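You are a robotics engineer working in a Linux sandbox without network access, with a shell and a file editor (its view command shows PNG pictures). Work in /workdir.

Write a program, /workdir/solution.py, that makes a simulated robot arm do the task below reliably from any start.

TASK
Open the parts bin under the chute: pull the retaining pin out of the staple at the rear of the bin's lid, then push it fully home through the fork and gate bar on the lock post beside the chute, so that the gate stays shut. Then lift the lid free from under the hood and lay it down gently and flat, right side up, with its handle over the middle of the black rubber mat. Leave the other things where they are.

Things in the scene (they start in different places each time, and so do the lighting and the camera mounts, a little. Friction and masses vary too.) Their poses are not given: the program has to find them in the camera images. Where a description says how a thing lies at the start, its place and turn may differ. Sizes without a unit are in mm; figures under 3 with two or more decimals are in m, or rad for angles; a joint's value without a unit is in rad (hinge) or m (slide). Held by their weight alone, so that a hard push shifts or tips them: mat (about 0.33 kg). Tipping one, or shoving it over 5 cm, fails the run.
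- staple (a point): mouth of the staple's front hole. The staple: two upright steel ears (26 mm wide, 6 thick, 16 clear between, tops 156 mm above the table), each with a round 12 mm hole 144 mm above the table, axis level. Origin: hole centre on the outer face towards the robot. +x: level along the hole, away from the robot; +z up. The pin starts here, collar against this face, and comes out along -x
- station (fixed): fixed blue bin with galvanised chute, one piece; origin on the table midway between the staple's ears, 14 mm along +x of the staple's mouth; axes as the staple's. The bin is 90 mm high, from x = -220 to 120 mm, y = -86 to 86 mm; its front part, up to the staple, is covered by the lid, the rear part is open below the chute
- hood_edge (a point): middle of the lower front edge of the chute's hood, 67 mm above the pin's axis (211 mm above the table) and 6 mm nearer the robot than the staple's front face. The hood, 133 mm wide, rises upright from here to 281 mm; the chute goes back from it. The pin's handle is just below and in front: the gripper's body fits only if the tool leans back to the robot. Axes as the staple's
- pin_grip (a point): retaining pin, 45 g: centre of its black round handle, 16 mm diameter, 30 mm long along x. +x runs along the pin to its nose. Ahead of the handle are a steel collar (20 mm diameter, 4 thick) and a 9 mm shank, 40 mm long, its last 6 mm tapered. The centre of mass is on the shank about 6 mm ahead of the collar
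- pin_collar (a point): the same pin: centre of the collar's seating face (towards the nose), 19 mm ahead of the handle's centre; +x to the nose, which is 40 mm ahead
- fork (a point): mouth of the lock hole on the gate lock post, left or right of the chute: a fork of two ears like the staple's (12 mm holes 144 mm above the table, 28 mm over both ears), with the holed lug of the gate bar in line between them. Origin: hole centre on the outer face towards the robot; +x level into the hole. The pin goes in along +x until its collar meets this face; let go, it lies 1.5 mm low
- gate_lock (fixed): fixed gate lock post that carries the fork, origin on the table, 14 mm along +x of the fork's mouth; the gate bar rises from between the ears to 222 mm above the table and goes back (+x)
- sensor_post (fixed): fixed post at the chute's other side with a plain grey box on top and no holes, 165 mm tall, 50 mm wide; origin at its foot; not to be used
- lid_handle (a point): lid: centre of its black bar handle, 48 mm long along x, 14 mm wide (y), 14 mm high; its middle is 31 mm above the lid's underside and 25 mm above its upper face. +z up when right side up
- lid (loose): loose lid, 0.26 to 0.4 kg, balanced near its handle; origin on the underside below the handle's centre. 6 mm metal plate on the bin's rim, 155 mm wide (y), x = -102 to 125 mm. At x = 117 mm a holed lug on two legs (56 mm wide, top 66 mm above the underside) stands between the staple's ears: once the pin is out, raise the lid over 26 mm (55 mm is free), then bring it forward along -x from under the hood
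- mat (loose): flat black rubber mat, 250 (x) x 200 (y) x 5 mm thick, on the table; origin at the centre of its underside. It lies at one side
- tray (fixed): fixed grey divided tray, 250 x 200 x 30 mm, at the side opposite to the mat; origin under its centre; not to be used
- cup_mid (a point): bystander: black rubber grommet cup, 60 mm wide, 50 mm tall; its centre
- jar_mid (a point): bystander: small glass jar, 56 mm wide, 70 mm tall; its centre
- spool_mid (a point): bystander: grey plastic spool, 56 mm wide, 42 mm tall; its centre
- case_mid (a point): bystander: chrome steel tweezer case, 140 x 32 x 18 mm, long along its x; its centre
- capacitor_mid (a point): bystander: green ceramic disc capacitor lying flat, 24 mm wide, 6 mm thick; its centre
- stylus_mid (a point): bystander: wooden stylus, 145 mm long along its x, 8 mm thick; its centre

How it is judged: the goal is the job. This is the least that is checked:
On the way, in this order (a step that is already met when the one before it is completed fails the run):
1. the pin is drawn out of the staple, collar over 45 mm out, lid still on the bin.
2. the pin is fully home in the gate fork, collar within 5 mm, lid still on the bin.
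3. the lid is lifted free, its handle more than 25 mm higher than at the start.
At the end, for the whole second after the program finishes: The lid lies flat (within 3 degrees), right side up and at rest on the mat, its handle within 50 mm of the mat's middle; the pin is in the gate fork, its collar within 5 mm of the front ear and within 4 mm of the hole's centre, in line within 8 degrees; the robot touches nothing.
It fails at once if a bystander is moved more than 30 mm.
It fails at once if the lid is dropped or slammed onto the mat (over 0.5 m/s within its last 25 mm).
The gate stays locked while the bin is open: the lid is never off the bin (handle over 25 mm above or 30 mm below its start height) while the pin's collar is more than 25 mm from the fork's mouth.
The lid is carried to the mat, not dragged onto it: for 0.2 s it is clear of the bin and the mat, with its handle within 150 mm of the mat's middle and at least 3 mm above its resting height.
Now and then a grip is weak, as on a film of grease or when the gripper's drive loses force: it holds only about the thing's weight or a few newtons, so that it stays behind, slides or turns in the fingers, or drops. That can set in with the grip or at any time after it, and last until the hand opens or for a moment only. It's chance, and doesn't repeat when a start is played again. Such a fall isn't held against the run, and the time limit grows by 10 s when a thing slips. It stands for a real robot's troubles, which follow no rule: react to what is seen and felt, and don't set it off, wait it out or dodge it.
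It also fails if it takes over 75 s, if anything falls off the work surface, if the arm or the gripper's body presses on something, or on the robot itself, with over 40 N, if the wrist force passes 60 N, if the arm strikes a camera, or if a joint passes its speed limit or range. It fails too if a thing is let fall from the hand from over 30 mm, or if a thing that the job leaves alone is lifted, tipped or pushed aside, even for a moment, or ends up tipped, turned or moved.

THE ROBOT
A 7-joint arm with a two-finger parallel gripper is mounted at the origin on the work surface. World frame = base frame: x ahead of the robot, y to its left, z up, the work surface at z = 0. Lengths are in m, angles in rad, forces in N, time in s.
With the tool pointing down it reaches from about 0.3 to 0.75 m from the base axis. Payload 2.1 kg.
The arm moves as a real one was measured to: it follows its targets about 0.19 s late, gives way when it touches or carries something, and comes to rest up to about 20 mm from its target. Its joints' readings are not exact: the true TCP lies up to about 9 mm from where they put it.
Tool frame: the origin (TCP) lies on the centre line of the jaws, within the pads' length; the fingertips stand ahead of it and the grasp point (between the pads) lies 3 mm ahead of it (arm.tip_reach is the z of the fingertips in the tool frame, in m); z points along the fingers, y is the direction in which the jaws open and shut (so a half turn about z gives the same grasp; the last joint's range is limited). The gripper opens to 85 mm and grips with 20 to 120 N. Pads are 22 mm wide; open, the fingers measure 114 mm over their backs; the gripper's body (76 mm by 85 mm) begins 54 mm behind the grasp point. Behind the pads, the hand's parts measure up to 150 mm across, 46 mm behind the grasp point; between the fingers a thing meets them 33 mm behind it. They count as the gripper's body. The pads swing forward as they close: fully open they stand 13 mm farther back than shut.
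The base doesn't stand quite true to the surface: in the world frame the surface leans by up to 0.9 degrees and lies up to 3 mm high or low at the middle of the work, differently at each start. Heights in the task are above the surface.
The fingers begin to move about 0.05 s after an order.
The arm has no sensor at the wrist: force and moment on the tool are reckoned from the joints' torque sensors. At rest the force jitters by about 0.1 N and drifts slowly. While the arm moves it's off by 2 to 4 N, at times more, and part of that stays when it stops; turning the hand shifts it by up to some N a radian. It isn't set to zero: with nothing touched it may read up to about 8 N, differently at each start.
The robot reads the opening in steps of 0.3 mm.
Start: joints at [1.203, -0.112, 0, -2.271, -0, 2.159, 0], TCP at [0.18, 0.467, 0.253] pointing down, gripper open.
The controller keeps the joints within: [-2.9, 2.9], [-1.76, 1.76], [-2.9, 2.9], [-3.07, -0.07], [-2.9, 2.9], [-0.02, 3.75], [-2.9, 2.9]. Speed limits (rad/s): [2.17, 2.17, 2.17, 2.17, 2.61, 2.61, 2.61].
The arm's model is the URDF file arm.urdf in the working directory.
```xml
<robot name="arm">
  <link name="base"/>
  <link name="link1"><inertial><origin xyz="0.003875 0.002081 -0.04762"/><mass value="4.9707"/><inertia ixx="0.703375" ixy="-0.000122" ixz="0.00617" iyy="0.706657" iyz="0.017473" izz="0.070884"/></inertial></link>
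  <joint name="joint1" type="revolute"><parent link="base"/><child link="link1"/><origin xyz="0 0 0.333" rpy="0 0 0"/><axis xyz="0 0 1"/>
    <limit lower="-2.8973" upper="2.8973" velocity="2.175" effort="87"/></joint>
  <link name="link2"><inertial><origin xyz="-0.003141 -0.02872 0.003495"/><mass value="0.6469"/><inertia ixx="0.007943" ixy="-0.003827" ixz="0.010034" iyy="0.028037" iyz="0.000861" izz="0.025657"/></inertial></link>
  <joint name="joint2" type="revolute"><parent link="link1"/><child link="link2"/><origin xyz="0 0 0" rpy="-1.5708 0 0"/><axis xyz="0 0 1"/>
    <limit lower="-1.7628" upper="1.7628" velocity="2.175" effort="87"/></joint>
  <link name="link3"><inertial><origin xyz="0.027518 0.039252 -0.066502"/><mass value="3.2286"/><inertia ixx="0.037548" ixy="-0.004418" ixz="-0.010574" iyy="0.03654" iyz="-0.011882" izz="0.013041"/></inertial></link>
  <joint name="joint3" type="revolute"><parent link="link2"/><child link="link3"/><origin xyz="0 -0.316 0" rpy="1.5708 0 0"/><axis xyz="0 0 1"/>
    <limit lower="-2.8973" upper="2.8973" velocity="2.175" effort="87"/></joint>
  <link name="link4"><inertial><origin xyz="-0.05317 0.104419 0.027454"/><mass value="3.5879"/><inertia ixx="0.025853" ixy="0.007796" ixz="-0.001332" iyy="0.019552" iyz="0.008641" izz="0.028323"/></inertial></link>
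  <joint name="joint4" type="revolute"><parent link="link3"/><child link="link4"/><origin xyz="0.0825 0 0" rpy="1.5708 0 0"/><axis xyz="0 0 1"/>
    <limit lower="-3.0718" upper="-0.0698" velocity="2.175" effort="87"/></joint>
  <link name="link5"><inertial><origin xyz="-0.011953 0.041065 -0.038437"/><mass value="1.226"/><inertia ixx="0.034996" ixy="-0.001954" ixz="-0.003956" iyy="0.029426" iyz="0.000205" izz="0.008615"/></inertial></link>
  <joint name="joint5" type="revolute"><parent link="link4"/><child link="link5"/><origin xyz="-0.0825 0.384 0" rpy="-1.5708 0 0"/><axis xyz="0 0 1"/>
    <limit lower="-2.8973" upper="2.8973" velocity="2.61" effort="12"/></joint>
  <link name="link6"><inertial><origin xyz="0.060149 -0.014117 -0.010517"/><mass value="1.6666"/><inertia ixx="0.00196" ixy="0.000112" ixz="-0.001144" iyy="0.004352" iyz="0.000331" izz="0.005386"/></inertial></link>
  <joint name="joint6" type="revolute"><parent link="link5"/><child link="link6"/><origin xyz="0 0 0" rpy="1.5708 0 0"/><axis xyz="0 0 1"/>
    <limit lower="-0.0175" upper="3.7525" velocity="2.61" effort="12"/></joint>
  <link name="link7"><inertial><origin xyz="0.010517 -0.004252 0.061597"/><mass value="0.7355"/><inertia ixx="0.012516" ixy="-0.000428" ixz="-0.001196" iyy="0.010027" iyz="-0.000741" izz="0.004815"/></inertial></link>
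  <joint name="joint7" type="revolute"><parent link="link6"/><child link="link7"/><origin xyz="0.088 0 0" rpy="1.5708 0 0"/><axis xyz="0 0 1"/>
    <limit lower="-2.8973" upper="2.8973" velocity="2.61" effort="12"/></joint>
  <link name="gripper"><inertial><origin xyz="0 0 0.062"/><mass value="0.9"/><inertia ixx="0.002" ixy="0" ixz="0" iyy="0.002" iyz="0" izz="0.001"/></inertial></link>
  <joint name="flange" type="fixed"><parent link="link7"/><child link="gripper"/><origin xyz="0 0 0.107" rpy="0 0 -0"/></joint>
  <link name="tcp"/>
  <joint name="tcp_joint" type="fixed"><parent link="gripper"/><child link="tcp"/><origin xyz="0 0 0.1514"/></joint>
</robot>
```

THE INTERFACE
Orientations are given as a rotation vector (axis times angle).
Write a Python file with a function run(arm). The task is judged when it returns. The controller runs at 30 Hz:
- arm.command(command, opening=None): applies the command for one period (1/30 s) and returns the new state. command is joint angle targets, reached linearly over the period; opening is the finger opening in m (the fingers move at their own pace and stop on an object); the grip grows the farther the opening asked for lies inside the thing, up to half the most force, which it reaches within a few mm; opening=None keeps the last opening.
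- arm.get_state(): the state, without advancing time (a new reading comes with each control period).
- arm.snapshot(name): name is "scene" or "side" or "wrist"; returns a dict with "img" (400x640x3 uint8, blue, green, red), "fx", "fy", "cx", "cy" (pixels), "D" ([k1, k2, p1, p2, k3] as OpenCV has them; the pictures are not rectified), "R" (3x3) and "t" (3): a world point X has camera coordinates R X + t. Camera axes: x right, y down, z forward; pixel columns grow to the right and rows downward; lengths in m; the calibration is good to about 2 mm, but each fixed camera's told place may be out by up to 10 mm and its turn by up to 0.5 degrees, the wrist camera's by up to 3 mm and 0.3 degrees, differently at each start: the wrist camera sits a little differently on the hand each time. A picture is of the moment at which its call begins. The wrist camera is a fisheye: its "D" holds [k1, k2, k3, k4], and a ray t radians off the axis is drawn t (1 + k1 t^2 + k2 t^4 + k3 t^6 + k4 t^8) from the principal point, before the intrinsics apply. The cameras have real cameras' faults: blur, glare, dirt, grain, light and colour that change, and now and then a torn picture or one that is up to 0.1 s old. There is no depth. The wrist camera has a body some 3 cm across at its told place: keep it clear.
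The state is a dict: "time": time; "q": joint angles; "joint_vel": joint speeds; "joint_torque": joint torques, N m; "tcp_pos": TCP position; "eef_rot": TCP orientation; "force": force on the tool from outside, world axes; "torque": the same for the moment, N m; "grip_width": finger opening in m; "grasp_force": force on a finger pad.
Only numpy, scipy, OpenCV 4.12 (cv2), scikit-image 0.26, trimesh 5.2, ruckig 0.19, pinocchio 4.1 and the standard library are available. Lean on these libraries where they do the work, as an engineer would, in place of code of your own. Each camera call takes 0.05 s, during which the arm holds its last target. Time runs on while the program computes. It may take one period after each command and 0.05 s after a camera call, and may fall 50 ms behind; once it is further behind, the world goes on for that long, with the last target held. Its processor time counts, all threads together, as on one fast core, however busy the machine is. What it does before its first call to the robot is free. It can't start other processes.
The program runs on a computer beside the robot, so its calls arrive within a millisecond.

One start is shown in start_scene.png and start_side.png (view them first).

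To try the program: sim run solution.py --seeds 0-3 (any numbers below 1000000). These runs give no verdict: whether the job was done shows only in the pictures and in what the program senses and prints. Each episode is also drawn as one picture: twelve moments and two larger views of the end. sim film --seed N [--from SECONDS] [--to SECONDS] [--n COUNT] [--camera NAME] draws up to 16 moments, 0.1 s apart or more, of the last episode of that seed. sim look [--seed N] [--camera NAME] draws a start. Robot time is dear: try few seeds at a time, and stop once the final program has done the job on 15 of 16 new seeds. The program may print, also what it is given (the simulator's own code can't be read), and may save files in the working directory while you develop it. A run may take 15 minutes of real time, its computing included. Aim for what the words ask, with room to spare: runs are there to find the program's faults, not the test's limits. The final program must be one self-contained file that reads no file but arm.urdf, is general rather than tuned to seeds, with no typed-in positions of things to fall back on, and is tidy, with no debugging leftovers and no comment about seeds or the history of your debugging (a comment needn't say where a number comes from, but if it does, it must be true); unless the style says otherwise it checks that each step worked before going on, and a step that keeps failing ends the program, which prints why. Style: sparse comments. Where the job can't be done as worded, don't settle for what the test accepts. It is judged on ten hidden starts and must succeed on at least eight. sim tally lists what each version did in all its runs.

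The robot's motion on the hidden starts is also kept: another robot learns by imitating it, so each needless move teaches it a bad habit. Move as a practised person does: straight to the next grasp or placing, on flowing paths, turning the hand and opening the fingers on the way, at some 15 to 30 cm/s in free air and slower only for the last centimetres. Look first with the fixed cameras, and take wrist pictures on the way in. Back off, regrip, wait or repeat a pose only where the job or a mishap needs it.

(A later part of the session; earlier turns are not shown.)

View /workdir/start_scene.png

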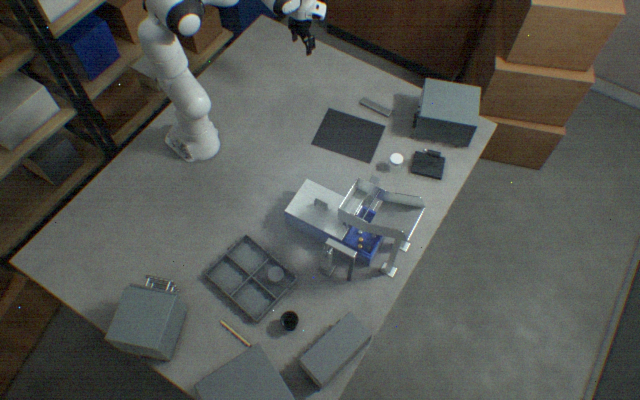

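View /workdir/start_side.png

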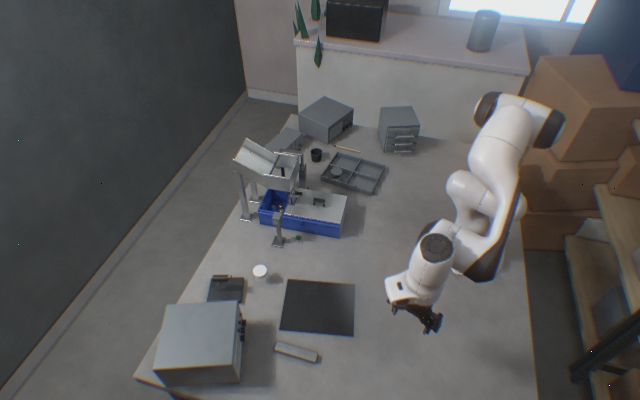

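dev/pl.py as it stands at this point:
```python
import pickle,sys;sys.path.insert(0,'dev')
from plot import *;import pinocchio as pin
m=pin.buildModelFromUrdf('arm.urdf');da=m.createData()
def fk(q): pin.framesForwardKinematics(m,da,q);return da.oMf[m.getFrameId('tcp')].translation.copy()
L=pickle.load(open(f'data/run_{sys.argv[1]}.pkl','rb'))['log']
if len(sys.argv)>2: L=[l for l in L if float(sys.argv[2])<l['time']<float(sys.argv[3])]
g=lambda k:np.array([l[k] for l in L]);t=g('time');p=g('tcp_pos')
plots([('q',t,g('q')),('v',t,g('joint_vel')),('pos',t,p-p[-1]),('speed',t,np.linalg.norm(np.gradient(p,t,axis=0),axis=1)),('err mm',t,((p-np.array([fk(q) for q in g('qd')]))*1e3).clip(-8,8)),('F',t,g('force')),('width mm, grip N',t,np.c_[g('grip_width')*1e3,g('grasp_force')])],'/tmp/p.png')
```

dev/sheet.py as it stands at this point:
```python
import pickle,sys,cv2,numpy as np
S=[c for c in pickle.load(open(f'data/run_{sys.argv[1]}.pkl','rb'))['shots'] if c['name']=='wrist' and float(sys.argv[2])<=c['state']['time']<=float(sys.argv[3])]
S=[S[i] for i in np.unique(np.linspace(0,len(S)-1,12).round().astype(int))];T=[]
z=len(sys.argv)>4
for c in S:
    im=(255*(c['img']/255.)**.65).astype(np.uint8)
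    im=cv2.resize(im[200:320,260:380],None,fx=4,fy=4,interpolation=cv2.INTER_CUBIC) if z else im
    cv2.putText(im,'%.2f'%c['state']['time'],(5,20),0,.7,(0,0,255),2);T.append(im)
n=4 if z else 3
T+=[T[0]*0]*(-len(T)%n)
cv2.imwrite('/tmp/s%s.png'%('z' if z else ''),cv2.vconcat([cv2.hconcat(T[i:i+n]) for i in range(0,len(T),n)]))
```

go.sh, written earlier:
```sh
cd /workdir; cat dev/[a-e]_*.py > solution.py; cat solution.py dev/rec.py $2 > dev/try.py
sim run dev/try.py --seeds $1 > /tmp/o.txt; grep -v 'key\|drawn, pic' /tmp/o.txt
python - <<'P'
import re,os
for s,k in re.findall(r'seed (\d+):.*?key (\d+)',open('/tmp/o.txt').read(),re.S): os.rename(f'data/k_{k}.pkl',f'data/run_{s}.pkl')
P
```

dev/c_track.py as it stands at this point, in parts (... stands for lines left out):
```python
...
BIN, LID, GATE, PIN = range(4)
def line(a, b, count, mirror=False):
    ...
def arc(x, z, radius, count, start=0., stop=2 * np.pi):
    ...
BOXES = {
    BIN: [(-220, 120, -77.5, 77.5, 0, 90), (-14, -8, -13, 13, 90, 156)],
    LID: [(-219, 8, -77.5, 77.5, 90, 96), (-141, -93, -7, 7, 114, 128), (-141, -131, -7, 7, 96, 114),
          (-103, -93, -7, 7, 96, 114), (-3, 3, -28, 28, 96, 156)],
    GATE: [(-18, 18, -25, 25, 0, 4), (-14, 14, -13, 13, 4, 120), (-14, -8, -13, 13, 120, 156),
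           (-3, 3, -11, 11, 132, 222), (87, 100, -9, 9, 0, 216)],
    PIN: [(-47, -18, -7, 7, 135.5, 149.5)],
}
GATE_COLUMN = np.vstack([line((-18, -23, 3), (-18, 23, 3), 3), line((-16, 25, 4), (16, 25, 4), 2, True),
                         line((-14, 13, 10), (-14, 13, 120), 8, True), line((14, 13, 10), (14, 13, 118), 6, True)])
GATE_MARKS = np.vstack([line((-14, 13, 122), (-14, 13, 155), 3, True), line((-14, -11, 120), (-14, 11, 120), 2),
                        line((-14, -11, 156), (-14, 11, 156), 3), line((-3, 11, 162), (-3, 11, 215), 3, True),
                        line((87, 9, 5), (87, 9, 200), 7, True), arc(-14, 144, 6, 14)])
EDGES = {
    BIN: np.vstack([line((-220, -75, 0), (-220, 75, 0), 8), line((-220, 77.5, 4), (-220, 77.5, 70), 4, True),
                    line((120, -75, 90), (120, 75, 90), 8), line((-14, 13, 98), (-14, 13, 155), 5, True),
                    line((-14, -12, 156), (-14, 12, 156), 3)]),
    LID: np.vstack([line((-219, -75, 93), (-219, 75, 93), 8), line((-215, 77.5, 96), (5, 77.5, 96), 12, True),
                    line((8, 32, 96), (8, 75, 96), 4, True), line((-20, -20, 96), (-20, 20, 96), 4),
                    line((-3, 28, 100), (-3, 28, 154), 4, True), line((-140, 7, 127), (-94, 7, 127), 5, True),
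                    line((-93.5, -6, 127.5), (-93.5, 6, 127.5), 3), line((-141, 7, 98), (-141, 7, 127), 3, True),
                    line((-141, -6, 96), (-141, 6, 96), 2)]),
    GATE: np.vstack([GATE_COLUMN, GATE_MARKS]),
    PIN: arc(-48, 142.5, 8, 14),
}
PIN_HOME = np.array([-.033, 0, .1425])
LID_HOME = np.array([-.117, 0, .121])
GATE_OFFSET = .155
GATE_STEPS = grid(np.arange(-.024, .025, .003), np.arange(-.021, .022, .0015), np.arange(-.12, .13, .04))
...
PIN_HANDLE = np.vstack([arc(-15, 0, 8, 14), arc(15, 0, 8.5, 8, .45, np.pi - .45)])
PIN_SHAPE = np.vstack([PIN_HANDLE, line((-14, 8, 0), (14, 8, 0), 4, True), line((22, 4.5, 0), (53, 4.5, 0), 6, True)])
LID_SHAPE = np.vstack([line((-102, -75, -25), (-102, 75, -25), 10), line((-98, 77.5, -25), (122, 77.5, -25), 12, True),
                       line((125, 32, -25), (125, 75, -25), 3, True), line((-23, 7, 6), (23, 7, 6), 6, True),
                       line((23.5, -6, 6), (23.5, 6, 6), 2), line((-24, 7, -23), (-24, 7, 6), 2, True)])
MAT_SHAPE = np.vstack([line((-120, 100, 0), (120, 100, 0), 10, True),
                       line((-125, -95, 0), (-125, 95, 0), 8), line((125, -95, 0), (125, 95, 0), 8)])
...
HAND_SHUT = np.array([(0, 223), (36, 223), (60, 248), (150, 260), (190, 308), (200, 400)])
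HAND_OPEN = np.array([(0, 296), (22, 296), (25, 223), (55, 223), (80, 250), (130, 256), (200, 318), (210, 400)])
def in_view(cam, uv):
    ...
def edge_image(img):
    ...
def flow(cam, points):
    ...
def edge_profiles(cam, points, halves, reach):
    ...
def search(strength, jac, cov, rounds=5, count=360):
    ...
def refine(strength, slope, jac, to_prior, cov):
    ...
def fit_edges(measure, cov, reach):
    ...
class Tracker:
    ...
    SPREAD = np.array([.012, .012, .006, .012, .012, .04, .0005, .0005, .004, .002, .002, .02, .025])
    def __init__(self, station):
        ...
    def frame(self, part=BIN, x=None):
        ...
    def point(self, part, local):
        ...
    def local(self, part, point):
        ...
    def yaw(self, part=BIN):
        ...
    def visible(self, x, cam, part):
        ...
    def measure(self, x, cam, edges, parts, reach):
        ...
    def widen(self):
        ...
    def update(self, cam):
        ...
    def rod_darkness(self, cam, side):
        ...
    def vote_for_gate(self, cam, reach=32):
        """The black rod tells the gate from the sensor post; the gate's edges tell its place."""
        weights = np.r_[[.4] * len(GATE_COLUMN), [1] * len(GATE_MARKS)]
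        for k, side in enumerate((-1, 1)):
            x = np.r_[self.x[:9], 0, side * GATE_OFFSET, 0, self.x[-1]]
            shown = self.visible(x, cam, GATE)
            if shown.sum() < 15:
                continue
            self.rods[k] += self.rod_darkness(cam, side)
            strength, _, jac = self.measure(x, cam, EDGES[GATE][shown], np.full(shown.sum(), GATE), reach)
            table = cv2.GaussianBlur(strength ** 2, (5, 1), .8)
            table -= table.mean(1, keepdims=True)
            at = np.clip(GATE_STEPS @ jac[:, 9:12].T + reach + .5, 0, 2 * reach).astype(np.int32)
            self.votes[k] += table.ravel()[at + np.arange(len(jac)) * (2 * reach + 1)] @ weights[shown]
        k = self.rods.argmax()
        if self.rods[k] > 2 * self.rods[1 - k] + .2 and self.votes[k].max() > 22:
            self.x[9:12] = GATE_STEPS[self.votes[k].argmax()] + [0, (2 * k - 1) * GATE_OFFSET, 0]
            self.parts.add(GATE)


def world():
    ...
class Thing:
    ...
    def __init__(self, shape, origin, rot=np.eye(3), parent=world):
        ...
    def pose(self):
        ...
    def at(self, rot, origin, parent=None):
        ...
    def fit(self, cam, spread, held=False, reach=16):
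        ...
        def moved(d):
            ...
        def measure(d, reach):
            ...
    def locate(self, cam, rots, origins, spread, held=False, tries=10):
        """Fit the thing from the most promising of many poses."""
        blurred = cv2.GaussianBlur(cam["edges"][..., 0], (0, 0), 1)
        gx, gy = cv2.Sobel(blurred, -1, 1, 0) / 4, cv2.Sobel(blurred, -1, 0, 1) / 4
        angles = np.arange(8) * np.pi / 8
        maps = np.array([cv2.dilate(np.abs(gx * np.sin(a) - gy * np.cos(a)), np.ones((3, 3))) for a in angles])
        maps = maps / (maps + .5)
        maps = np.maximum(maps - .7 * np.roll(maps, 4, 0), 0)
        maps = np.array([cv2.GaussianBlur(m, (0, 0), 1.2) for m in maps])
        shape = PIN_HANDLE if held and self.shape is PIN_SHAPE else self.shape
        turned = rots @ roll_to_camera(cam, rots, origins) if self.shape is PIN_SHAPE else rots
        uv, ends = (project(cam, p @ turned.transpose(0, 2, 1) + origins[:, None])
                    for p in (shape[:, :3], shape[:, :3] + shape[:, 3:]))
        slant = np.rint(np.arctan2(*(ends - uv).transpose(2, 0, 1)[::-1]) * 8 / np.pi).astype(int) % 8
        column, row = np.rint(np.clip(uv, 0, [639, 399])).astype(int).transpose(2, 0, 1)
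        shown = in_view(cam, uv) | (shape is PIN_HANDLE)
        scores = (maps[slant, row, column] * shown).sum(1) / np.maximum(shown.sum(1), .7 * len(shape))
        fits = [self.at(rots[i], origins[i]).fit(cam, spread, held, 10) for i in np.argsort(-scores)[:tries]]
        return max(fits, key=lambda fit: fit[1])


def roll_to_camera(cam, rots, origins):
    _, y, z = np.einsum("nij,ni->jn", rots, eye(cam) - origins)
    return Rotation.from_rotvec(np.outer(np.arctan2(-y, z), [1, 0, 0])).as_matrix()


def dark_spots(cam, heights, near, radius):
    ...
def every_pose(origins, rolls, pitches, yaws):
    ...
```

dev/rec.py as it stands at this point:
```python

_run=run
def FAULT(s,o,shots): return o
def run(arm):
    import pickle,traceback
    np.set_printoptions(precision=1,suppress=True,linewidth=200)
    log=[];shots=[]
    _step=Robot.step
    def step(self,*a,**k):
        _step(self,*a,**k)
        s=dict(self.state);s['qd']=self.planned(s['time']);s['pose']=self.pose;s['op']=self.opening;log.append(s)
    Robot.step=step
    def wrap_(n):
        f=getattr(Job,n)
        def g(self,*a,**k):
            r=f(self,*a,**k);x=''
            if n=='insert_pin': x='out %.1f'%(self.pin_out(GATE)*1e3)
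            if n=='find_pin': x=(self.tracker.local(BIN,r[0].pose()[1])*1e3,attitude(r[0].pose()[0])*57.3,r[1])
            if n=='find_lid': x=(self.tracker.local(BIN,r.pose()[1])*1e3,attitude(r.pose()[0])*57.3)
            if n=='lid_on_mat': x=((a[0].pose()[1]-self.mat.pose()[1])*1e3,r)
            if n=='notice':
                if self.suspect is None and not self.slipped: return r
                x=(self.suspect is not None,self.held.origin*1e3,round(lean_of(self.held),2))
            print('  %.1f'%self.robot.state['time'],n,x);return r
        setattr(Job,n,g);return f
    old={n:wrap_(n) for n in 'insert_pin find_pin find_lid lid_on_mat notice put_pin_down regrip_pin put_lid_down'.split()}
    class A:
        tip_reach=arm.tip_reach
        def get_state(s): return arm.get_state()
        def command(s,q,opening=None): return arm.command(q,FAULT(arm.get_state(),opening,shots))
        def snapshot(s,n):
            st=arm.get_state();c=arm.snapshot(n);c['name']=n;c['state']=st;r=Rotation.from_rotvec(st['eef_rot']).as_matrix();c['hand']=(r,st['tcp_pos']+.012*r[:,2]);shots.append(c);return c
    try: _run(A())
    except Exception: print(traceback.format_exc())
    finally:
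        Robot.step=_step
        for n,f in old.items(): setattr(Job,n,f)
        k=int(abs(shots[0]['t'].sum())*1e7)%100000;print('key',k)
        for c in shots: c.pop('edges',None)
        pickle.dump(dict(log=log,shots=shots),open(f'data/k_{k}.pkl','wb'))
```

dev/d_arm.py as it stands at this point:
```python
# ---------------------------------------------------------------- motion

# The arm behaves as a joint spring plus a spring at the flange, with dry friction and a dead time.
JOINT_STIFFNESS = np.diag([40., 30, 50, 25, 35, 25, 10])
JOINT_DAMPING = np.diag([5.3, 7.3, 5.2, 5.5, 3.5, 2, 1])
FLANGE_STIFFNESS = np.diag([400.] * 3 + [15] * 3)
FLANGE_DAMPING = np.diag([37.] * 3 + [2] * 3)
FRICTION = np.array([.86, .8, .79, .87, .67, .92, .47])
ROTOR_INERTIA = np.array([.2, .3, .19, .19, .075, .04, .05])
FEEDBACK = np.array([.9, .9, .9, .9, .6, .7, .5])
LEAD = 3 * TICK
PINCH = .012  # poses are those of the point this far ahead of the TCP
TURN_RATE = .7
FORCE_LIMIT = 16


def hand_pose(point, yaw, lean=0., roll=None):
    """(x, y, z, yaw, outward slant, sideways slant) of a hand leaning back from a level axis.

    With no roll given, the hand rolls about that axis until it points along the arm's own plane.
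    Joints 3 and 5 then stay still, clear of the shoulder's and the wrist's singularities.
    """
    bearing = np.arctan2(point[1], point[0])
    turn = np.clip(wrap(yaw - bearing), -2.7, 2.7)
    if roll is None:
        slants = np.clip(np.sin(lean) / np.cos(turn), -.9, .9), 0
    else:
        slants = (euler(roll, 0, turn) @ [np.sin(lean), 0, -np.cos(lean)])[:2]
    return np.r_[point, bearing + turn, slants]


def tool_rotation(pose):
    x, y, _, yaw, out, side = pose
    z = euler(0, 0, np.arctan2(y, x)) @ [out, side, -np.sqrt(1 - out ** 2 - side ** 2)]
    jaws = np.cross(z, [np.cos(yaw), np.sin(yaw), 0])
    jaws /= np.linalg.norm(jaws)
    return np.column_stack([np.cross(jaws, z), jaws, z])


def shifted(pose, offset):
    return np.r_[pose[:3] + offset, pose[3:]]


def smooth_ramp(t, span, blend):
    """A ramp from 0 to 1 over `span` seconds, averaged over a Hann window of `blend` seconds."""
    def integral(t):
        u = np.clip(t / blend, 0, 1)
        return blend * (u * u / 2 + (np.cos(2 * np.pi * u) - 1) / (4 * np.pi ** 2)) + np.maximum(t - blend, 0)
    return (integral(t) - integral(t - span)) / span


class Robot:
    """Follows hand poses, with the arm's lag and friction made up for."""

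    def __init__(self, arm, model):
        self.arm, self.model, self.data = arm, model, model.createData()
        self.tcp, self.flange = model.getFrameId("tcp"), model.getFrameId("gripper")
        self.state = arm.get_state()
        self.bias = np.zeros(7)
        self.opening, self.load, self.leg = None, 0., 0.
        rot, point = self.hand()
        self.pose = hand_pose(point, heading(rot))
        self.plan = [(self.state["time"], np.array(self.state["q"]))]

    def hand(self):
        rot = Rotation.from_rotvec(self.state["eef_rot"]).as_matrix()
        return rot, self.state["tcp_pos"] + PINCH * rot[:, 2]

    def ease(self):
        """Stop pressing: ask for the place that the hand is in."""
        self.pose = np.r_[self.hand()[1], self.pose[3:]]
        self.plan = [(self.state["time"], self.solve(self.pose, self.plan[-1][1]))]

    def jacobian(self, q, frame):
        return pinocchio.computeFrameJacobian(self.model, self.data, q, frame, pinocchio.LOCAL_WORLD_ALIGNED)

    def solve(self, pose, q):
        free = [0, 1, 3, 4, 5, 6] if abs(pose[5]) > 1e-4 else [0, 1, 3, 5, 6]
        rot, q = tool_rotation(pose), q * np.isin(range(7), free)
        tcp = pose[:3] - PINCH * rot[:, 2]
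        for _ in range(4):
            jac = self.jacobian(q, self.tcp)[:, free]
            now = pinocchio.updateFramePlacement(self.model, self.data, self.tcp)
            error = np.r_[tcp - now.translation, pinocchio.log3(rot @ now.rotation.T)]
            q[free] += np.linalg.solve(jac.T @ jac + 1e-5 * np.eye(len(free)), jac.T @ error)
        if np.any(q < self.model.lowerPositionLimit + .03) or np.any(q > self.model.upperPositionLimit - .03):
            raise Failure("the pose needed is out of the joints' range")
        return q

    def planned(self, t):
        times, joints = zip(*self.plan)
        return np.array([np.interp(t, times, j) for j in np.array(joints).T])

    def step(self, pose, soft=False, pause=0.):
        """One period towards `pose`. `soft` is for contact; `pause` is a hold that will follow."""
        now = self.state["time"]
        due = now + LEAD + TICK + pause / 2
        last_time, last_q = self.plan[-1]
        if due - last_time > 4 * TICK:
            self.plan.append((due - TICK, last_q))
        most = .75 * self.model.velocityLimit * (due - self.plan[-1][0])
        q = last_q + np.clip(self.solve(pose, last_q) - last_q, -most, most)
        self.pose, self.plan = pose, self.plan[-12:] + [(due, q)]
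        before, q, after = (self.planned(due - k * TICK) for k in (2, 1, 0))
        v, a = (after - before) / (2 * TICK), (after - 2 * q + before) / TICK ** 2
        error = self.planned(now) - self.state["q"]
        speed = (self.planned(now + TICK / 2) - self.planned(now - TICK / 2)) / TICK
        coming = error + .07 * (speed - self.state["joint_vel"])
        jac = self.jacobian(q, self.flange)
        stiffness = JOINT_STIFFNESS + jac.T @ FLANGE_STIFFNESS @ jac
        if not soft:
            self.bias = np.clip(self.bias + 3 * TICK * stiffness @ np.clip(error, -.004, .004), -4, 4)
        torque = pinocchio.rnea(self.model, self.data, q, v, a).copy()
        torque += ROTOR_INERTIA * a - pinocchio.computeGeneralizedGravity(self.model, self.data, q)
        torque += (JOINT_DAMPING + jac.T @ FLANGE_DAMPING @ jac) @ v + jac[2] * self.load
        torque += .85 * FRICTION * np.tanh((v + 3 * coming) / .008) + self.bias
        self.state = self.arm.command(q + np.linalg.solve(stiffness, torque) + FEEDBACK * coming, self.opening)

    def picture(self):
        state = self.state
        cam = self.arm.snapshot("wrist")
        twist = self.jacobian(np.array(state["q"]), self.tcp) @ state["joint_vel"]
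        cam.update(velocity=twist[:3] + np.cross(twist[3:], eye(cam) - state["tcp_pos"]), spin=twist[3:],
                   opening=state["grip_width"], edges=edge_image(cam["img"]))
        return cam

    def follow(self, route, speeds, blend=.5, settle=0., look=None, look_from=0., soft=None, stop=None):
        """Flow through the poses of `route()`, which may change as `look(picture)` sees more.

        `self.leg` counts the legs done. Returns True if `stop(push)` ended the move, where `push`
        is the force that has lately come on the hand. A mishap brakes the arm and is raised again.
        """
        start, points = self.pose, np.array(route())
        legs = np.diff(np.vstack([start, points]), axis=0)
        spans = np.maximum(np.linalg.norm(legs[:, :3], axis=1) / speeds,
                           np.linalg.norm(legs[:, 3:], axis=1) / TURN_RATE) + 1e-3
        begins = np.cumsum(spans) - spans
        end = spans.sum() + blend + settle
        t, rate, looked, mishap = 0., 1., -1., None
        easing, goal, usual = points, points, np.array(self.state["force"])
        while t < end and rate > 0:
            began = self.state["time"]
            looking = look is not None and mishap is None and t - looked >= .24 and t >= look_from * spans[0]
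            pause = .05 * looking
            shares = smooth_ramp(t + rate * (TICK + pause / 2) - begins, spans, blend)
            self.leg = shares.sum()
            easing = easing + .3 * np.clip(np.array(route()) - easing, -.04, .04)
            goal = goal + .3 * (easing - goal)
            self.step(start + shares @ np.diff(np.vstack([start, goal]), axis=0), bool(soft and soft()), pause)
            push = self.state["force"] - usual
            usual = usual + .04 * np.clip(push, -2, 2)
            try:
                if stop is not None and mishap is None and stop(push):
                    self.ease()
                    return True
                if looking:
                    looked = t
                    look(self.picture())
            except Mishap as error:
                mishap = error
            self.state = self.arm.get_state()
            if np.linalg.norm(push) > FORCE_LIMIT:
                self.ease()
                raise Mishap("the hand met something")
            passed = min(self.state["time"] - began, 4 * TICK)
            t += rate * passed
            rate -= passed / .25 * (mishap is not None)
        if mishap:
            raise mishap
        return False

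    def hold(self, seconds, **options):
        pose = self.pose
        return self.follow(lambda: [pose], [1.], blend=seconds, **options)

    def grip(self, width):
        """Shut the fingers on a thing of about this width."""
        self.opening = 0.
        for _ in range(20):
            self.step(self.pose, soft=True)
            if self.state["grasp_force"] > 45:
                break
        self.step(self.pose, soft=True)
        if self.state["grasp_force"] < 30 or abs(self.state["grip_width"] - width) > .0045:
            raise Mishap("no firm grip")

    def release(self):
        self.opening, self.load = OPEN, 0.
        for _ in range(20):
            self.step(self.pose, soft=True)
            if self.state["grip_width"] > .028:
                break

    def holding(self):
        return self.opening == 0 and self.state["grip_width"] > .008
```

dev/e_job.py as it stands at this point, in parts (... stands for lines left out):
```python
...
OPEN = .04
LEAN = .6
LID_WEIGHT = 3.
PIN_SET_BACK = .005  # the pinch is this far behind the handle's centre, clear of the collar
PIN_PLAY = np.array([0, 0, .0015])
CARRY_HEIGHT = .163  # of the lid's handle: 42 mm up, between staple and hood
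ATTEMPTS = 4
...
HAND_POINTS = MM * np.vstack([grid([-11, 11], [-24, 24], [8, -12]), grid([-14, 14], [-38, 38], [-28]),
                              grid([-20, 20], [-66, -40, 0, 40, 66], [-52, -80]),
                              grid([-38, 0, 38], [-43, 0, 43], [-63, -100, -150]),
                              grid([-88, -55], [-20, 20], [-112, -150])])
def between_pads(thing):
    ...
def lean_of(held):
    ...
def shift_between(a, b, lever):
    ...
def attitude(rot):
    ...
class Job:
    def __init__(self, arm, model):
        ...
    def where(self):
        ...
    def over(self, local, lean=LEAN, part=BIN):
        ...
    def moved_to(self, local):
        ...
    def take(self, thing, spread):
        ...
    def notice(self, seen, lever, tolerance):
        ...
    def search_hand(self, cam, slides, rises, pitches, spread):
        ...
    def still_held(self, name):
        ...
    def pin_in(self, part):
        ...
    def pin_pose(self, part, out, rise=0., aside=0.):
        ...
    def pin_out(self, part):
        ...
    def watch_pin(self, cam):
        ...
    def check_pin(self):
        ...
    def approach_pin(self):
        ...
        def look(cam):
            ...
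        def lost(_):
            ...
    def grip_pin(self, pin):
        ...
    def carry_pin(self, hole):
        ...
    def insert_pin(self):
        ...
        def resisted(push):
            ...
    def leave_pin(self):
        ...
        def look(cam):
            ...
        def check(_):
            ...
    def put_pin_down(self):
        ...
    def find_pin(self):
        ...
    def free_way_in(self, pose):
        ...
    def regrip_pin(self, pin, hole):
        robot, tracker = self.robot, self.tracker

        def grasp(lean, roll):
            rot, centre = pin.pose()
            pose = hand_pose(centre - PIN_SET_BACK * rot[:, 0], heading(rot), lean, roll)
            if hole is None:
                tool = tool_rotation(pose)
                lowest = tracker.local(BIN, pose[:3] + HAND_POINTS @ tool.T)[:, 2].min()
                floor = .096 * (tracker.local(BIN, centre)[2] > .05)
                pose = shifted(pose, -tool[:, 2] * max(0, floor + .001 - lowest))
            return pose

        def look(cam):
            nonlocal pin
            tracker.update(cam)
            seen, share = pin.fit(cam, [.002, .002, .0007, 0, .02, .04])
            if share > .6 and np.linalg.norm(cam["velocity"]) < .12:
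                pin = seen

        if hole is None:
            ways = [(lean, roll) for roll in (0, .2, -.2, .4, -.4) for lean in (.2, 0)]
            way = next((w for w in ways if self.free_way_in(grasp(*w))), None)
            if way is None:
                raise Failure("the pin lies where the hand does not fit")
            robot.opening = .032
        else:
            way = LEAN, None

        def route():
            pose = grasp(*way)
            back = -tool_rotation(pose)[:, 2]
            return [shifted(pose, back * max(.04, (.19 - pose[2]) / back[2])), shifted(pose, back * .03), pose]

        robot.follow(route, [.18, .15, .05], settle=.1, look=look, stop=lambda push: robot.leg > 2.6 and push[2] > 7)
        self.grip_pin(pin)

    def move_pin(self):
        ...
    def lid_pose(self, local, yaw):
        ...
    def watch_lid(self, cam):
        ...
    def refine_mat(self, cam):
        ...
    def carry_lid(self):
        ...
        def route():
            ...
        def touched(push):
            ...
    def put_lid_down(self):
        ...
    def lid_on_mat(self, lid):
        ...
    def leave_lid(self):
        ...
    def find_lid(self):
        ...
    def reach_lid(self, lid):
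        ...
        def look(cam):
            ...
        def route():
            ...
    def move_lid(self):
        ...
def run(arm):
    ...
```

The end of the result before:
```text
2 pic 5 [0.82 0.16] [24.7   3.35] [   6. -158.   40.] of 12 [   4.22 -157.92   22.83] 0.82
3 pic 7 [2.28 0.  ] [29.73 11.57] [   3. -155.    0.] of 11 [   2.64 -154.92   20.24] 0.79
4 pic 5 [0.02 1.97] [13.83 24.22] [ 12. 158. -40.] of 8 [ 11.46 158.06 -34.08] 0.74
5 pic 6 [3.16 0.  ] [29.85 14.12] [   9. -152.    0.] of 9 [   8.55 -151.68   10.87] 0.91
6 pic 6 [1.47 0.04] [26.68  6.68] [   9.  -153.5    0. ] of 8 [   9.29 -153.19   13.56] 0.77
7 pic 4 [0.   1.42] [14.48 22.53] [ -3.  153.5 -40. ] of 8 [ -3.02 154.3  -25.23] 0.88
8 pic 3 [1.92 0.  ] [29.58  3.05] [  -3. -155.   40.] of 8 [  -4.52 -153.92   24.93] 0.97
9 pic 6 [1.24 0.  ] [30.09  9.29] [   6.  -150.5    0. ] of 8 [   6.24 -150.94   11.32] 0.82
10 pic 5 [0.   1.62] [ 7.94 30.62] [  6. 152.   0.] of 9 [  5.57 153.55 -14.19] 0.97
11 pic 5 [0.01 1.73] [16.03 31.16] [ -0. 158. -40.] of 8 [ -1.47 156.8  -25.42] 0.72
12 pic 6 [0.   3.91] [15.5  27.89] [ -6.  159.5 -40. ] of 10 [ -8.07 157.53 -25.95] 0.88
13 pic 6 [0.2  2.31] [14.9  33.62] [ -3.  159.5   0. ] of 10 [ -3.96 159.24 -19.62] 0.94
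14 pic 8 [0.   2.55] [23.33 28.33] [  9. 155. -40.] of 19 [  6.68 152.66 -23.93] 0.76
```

```bash
cd /workdir; sed -i 's/self.votes\[k\].max() > 22/self.votes[k].max() > 18/' dev/c_track.py
cat > dev/fault.sh <<'E'
# usage: fault.sh seed "pin:(t0,dur,open)" "lid:(t0,dur,open)"
cat > /tmp/fault.py <<P
F={'pin':$2,'lid':$3};T0={}
def FAULT(s,o,shots):
    k='pin' if Rotation.from_rotvec(s['eef_rot']).as_matrix()[2,2]>-.9 else 'lid'
    if k=='lid' and s['grip_width']>.0135 and 'lid' not in T0: return o
    if o==0 and s['grasp_force']>45: T0.setdefault(k,s['time'])
    for k in T0:
        if F[k] and o==0 and 0<=s['time']-T0[k]-F[k][0]<F[k][1]: return F[k][2]
    return o
P
bash /workdir/dev/go.sh $1 /tmp/fault.py
E
bash dev/fault.sh 14 "(.1,.8,.019)" "(.1,.7,.017)"; bash dev/fault.sh 15 "(1.35,.35,.021)" "(1.0,.35,.02)"
```

```text
seed 14: stopped at 28.31 s: the program stopped with an error, or used up its computing time (28.31 s, 2.27 s of it while the program computed)
  peaks (forces smoothed over 0.04 s; joint_speed as a share of its limit): {'wrist_N': 10.84, 'joint_speed': 0.53}
  printed:
    Traceback (most recent call last):
      File "/workdir/dev/try.py", line 1194, in run
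        pickle.dump(dict(log=log,shots=shots),open(f'data/k_{k}.pkl','wb'))
        ~~~~~~~~~~~^^^^^^^^^^^^^^^^^^^^^^^^^^^^^^^^^^^^^^^^^^^^^^^^^^^^^^^^
    OSError: [Errno 27] File too large
      5.3 notice (True, array([4.4, 0.5, 2.6]), np.float64(0.58))
      5.6 notice (False, array([7.9, 0.4, 4.1]), np.float64(0.64))
    Mishap: the pin slipped out of the fingers.
      7.9 find_pin (array([-33.2,  -0. , 142.7]), array([-1. , -0.4,  8.5]), 0)
      10.0 regrip_pin 
      13.8 insert_pin out 0.5
    Mishap: the lid slides in the fingers.
      17.7 put_lid_down 
      21.1 find_lid (array([-116. ,   -1.5,  121.2]), array([-1. , -2.8,  8.5]))
      28.3 lid_on_mat (array([-0. ,  0.3, 29.4]), np.True_)
    Done: the pin is in the fork and the lid is on the mat.
1 run
seed 15: ran (9.96 s, 0.68 s of it while the program computed)
  peaks (forces smoothed over 0.04 s; joint_speed as a share of its limit): {'wrist_N': 13.17, 'joint_speed': 0.29}
  printed:
    Mishap: the hand met something.
    Mishap: the hand met something.
      6.6 put_pin_down 
      8.7 find_pin (array([-13.3, 122.6,  12.3]), array([  0. ,   9. , 110.3]), None)
    Stopped: the pin lies where the hand does not fit.
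1 run
```

```bash
cd /workdir; wc -l dev/[a-e]_*.py solution.py; rm -f data/k_*; python - <<'E'
s=open('dev/rec.py').read()
s=s.replace("for c in shots: c.pop('edges',None)","for c in shots: c.pop('edges',None)\n        if len(shots)>75: shots[:]=[c for i,c in enumerate(shots) if i<2 or i%(len(shots)//50+1)==0 or np.linalg.norm(c['velocity'])<.004][:78]")
open('dev/rec.py','w').write(s)
E
python dev/pl.py 15 4 9; python dev/sheet.py 15 5 10; sim film --seed 15 --from 5.6 --to 7.1 --n 12 --camera side
```

View /tmp/p.png

View /tmp/s.png

```text
    73 dev/a_head.py
    67 dev/b_fixed.py
   348 dev/c_track.py
   197 dev/d_arm.py
   469 dev/e_job.py
  1154 solution.py
  2308 total
picture: /workdir/pics/part_0_15.png
```

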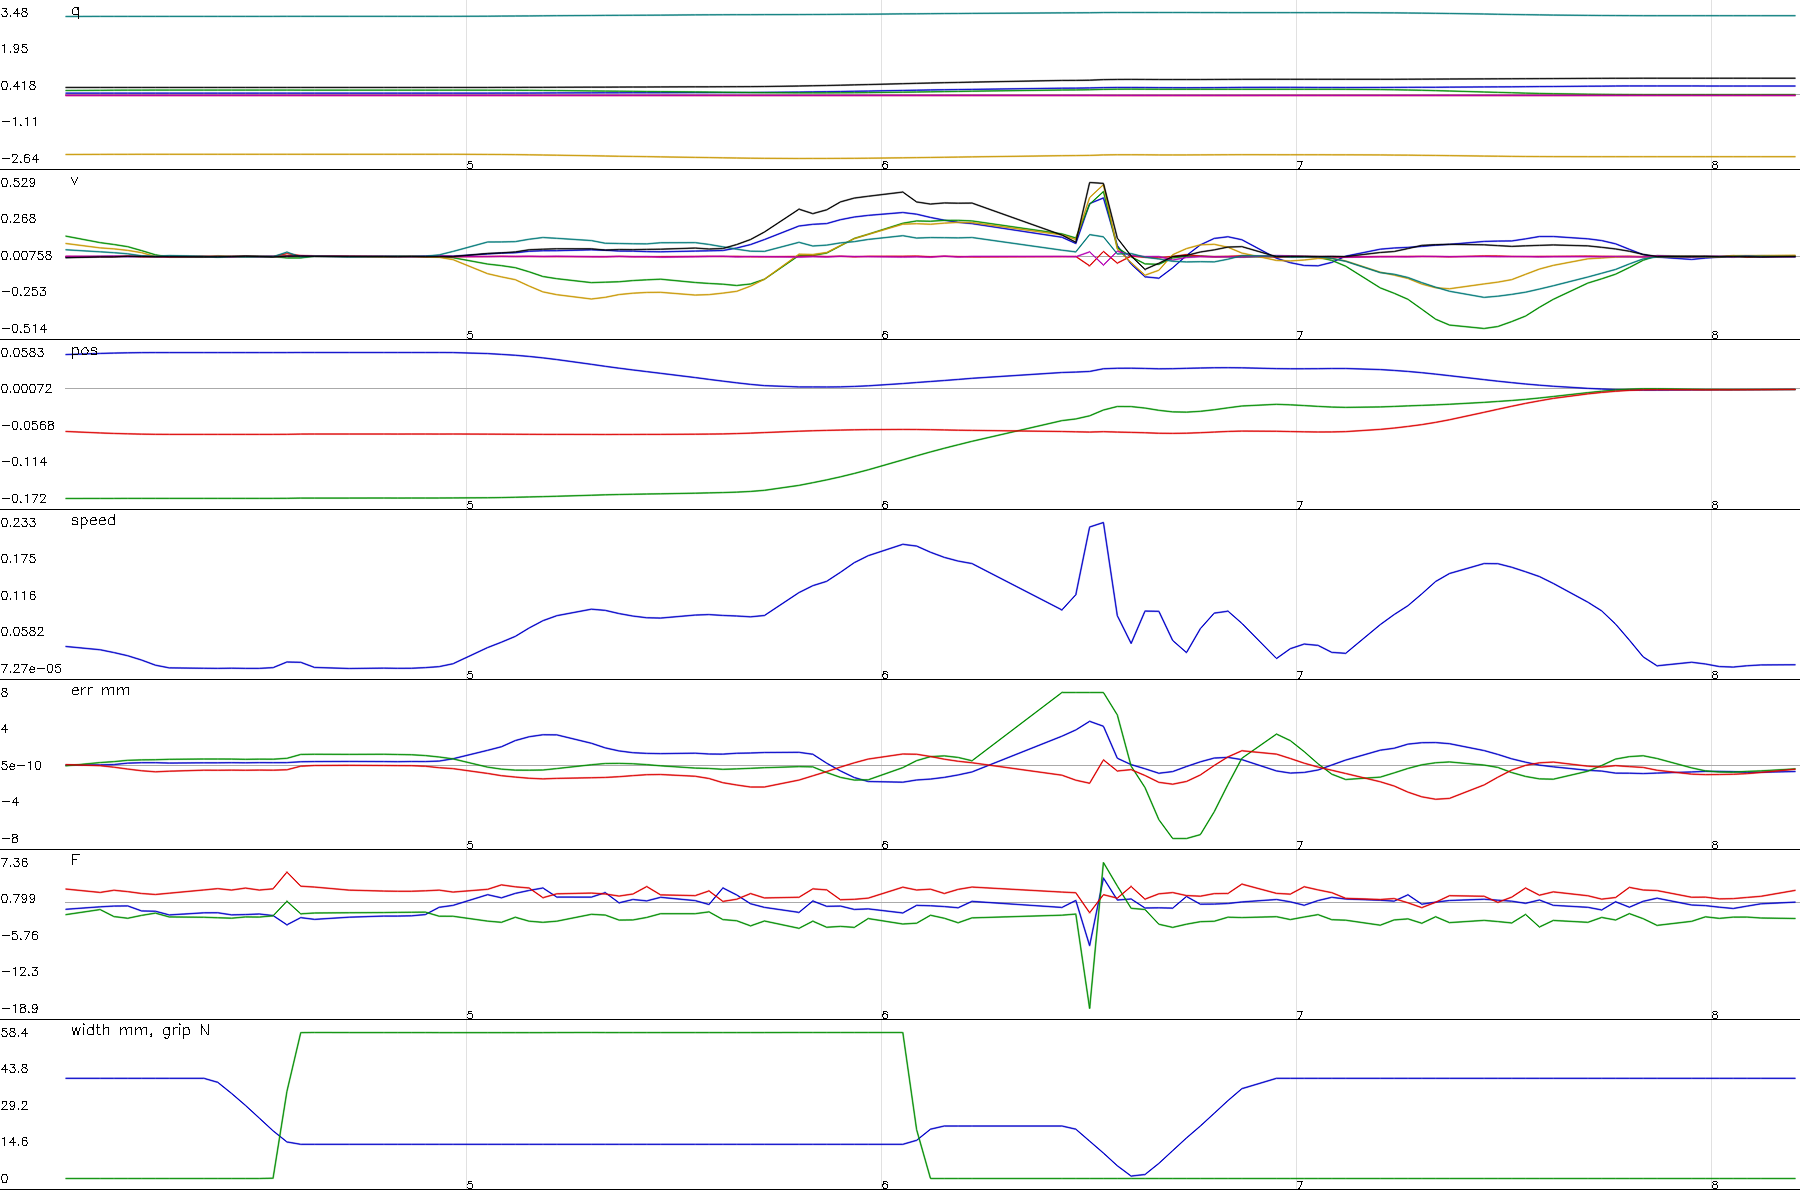

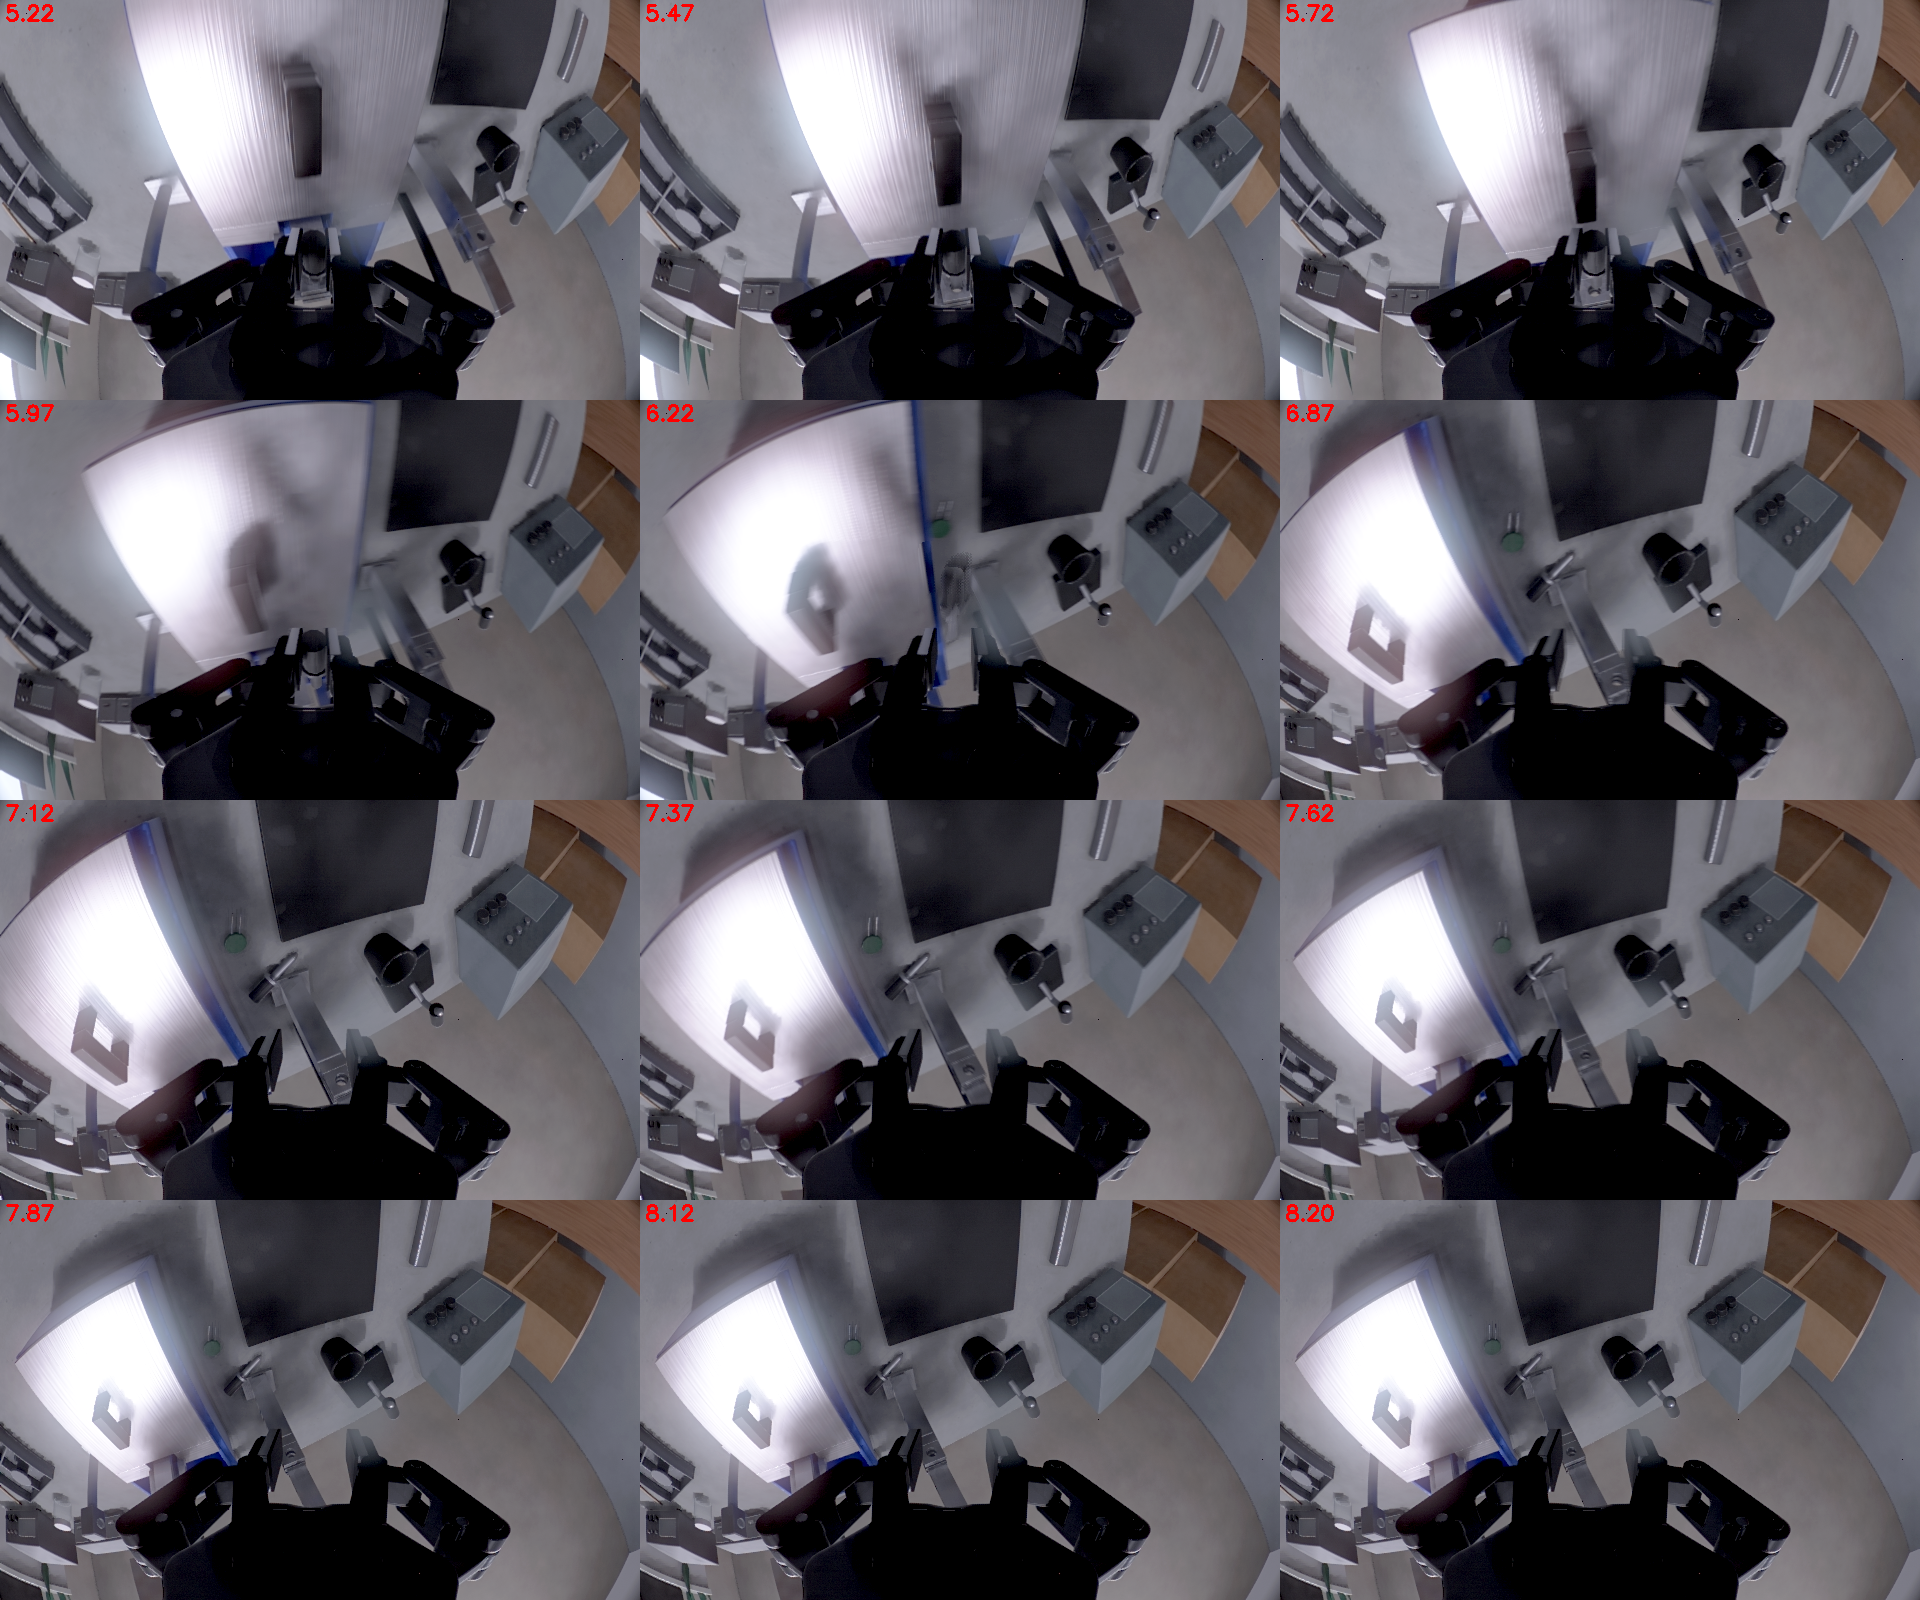

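```bash
cd /workdir; python - <<'E'
s=open('dev/c_track.py').read()
a=s.index('        blurred = cv2.GaussianBlur(cam["edges"][..., 0], (0, 0), 1)');b=s.index('        shape = PIN_HANDLE if held and')
s=s[:a]+s[b:]
s=s.replace('''        scores = (maps[slant, row, column] * shown)''','''        top, left = max(row.min() - 6, 0), max(column.min() - 6, 0)
        maps = slanted_edges(cam["edges"][top:row.max() + 7, left:column.max() + 7, 0])
        scores = (maps[slant, row - top, column - left] * shown)''')
s=s.replace('''def roll_to_camera''','''def slanted_edges(grey):
    """Edge strength in eight directions, spread by a pixel or two."""
    grey = cv2.GaussianBlur(grey, (0, 0), 1)
    gx, gy = cv2.Sobel(grey, -1, 1, 0) / 4, cv2.Sobel(grey, -1, 0, 1) / 4
    angles = np.arange(8, dtype=np.float32) * np.pi / 8
    maps = np.array([cv2.dilate(np.abs(gx * np.sin(a) - gy * np.cos(a)), np.ones((3, 3))) for a in angles])
    maps /= maps + .5
    return np.array([cv2.GaussianBlur(np.maximum(maps[k] - .7 * maps[k - 4], 0), (0, 0), 1.2) for k in range(8)])


def roll_to_camera''')
open('dev/c_track.py','w').write(s)
s=open('dev/d_arm.py').read()
s=s.replace("v, a = (after - before) / (2 * TICK), (after - 2 * q + before) / TICK ** 2","v, a = (after - before) / (2 * TICK), np.clip((after - 2 * q + before) / TICK ** 2, -4, 4)")
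s=s.replace('''        if due - last_time > 4 * TICK:
            self.plan.append((due - TICK, last_q))
''','''        if due - last_time > STALL:
            self.plan.append((due - TICK, last_q))
''').replace("PINCH = .012","STALL = .15  # after a longer gap between commands the arm starts afresh\nPINCH = .012")
s=s.replace('''            passed = min(self.state["time"] - began, 4 * TICK)
            t += rate * passed
            rate -= passed / .25 * (mishap is not None)
''','''            passed = self.state["time"] - began
            if passed > STALL:
                t, rate, passed = t + rate * TICK, .2, 0
            t += rate * passed
            rate = min(1, rate + passed / .25 * (-1 if mishap else 1))
''')
open('dev/d_arm.py','w').write(s)
s=open('dev/e_job.py').read()
s=s.replace("ways = [(lean, roll) for roll in (0, .2, -.2, .4, -.4) for lean in (.2, 0)]","ways = sorted(grid(np.arange(-.6, .61, .2), np.arange(-.45, .46, .15)), key=lambda w: np.hypot(w[0] - .15, 1.5 * w[1]))")
open('dev/e_job.py','w').write(s)
E
cat > /tmp/th.py <<'E'
import os,time,numpy as np,threading
def run(arm):
    print({k:v for k,v in os.environ.items() if 'THREAD' in k})
    a=np.random.rand(4000,100);t=time.process_time();w=time.time()
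    for i in range(50): a@a[:100]
    print(time.process_time()-t,time.time()-w)
E
cp /tmp/th.py dev/th.py; sim run dev/th.py --seeds 0 | head -6
bash dev/fault.sh 16 "(1.05,.35,.021)" "(1.0,.35,.02)"; bash dev/fault.sh 17 "(1.3,.06,.0175)" "(1.65,.35,.02)"
```

```text
seed 0: ran (1.3 s)
  peaks (forces smoothed over 0.04 s; joint_speed as a share of its limit): {'wrist_N': 0.03, 'joint_speed': 0.0}
  printed:
    {'OPENBLAS_NUM_THREADS': '1', 'OPENCV_FOR_THREADS_NUM': '1', 'OMP_NUM_THREADS': '1'}
    0.10399942200000001 0.10256361961364746
1 run
seed 16: ran (9.58 s, 0.42 s of it while the program computed)
  peaks (forces smoothed over 0.04 s; joint_speed as a share of its limit): {'wrist_N': 1.86, 'joint_speed': 0.3}
  printed:
    Mishap: the pin slipped out of the fingers.
      8.2 find_pin (array([ -8.9,  22.3, 106.6]), array([  0.3,   9.2, -23.3]), None)
    Stopped: the pin lies where the hand does not fit.
1 run
seed 17: ran (33.0 s, 0.7 s of it while the program computed)
  peaks (forces smoothed over 0.04 s; joint_speed as a share of its limit): {'wrist_N': 10.85, 'joint_speed': 0.59}
  printed:
    Mishap: the pin slipped out of the fingers.
      8.3 find_pin (array([-54.7, 132.9,  12.3]), array([ -0.7,   9.2, -16.2]), None)
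      11.8 regrip_pin 
    Mishap: the pin slipped out of the fingers.
      16.1 find_pin (array([-198. ,  148.1,   15.1]), array([-0.2,  9.2,  3.5]), None)
      19.2 regrip_pin 
      23.6 insert_pin out 0.9
      31.6 lid_on_mat (array([-0.3, -1.5, 31.5]), np.True_)
    Done: the pin is in the fork and the lid is on the mat.
1 run
```

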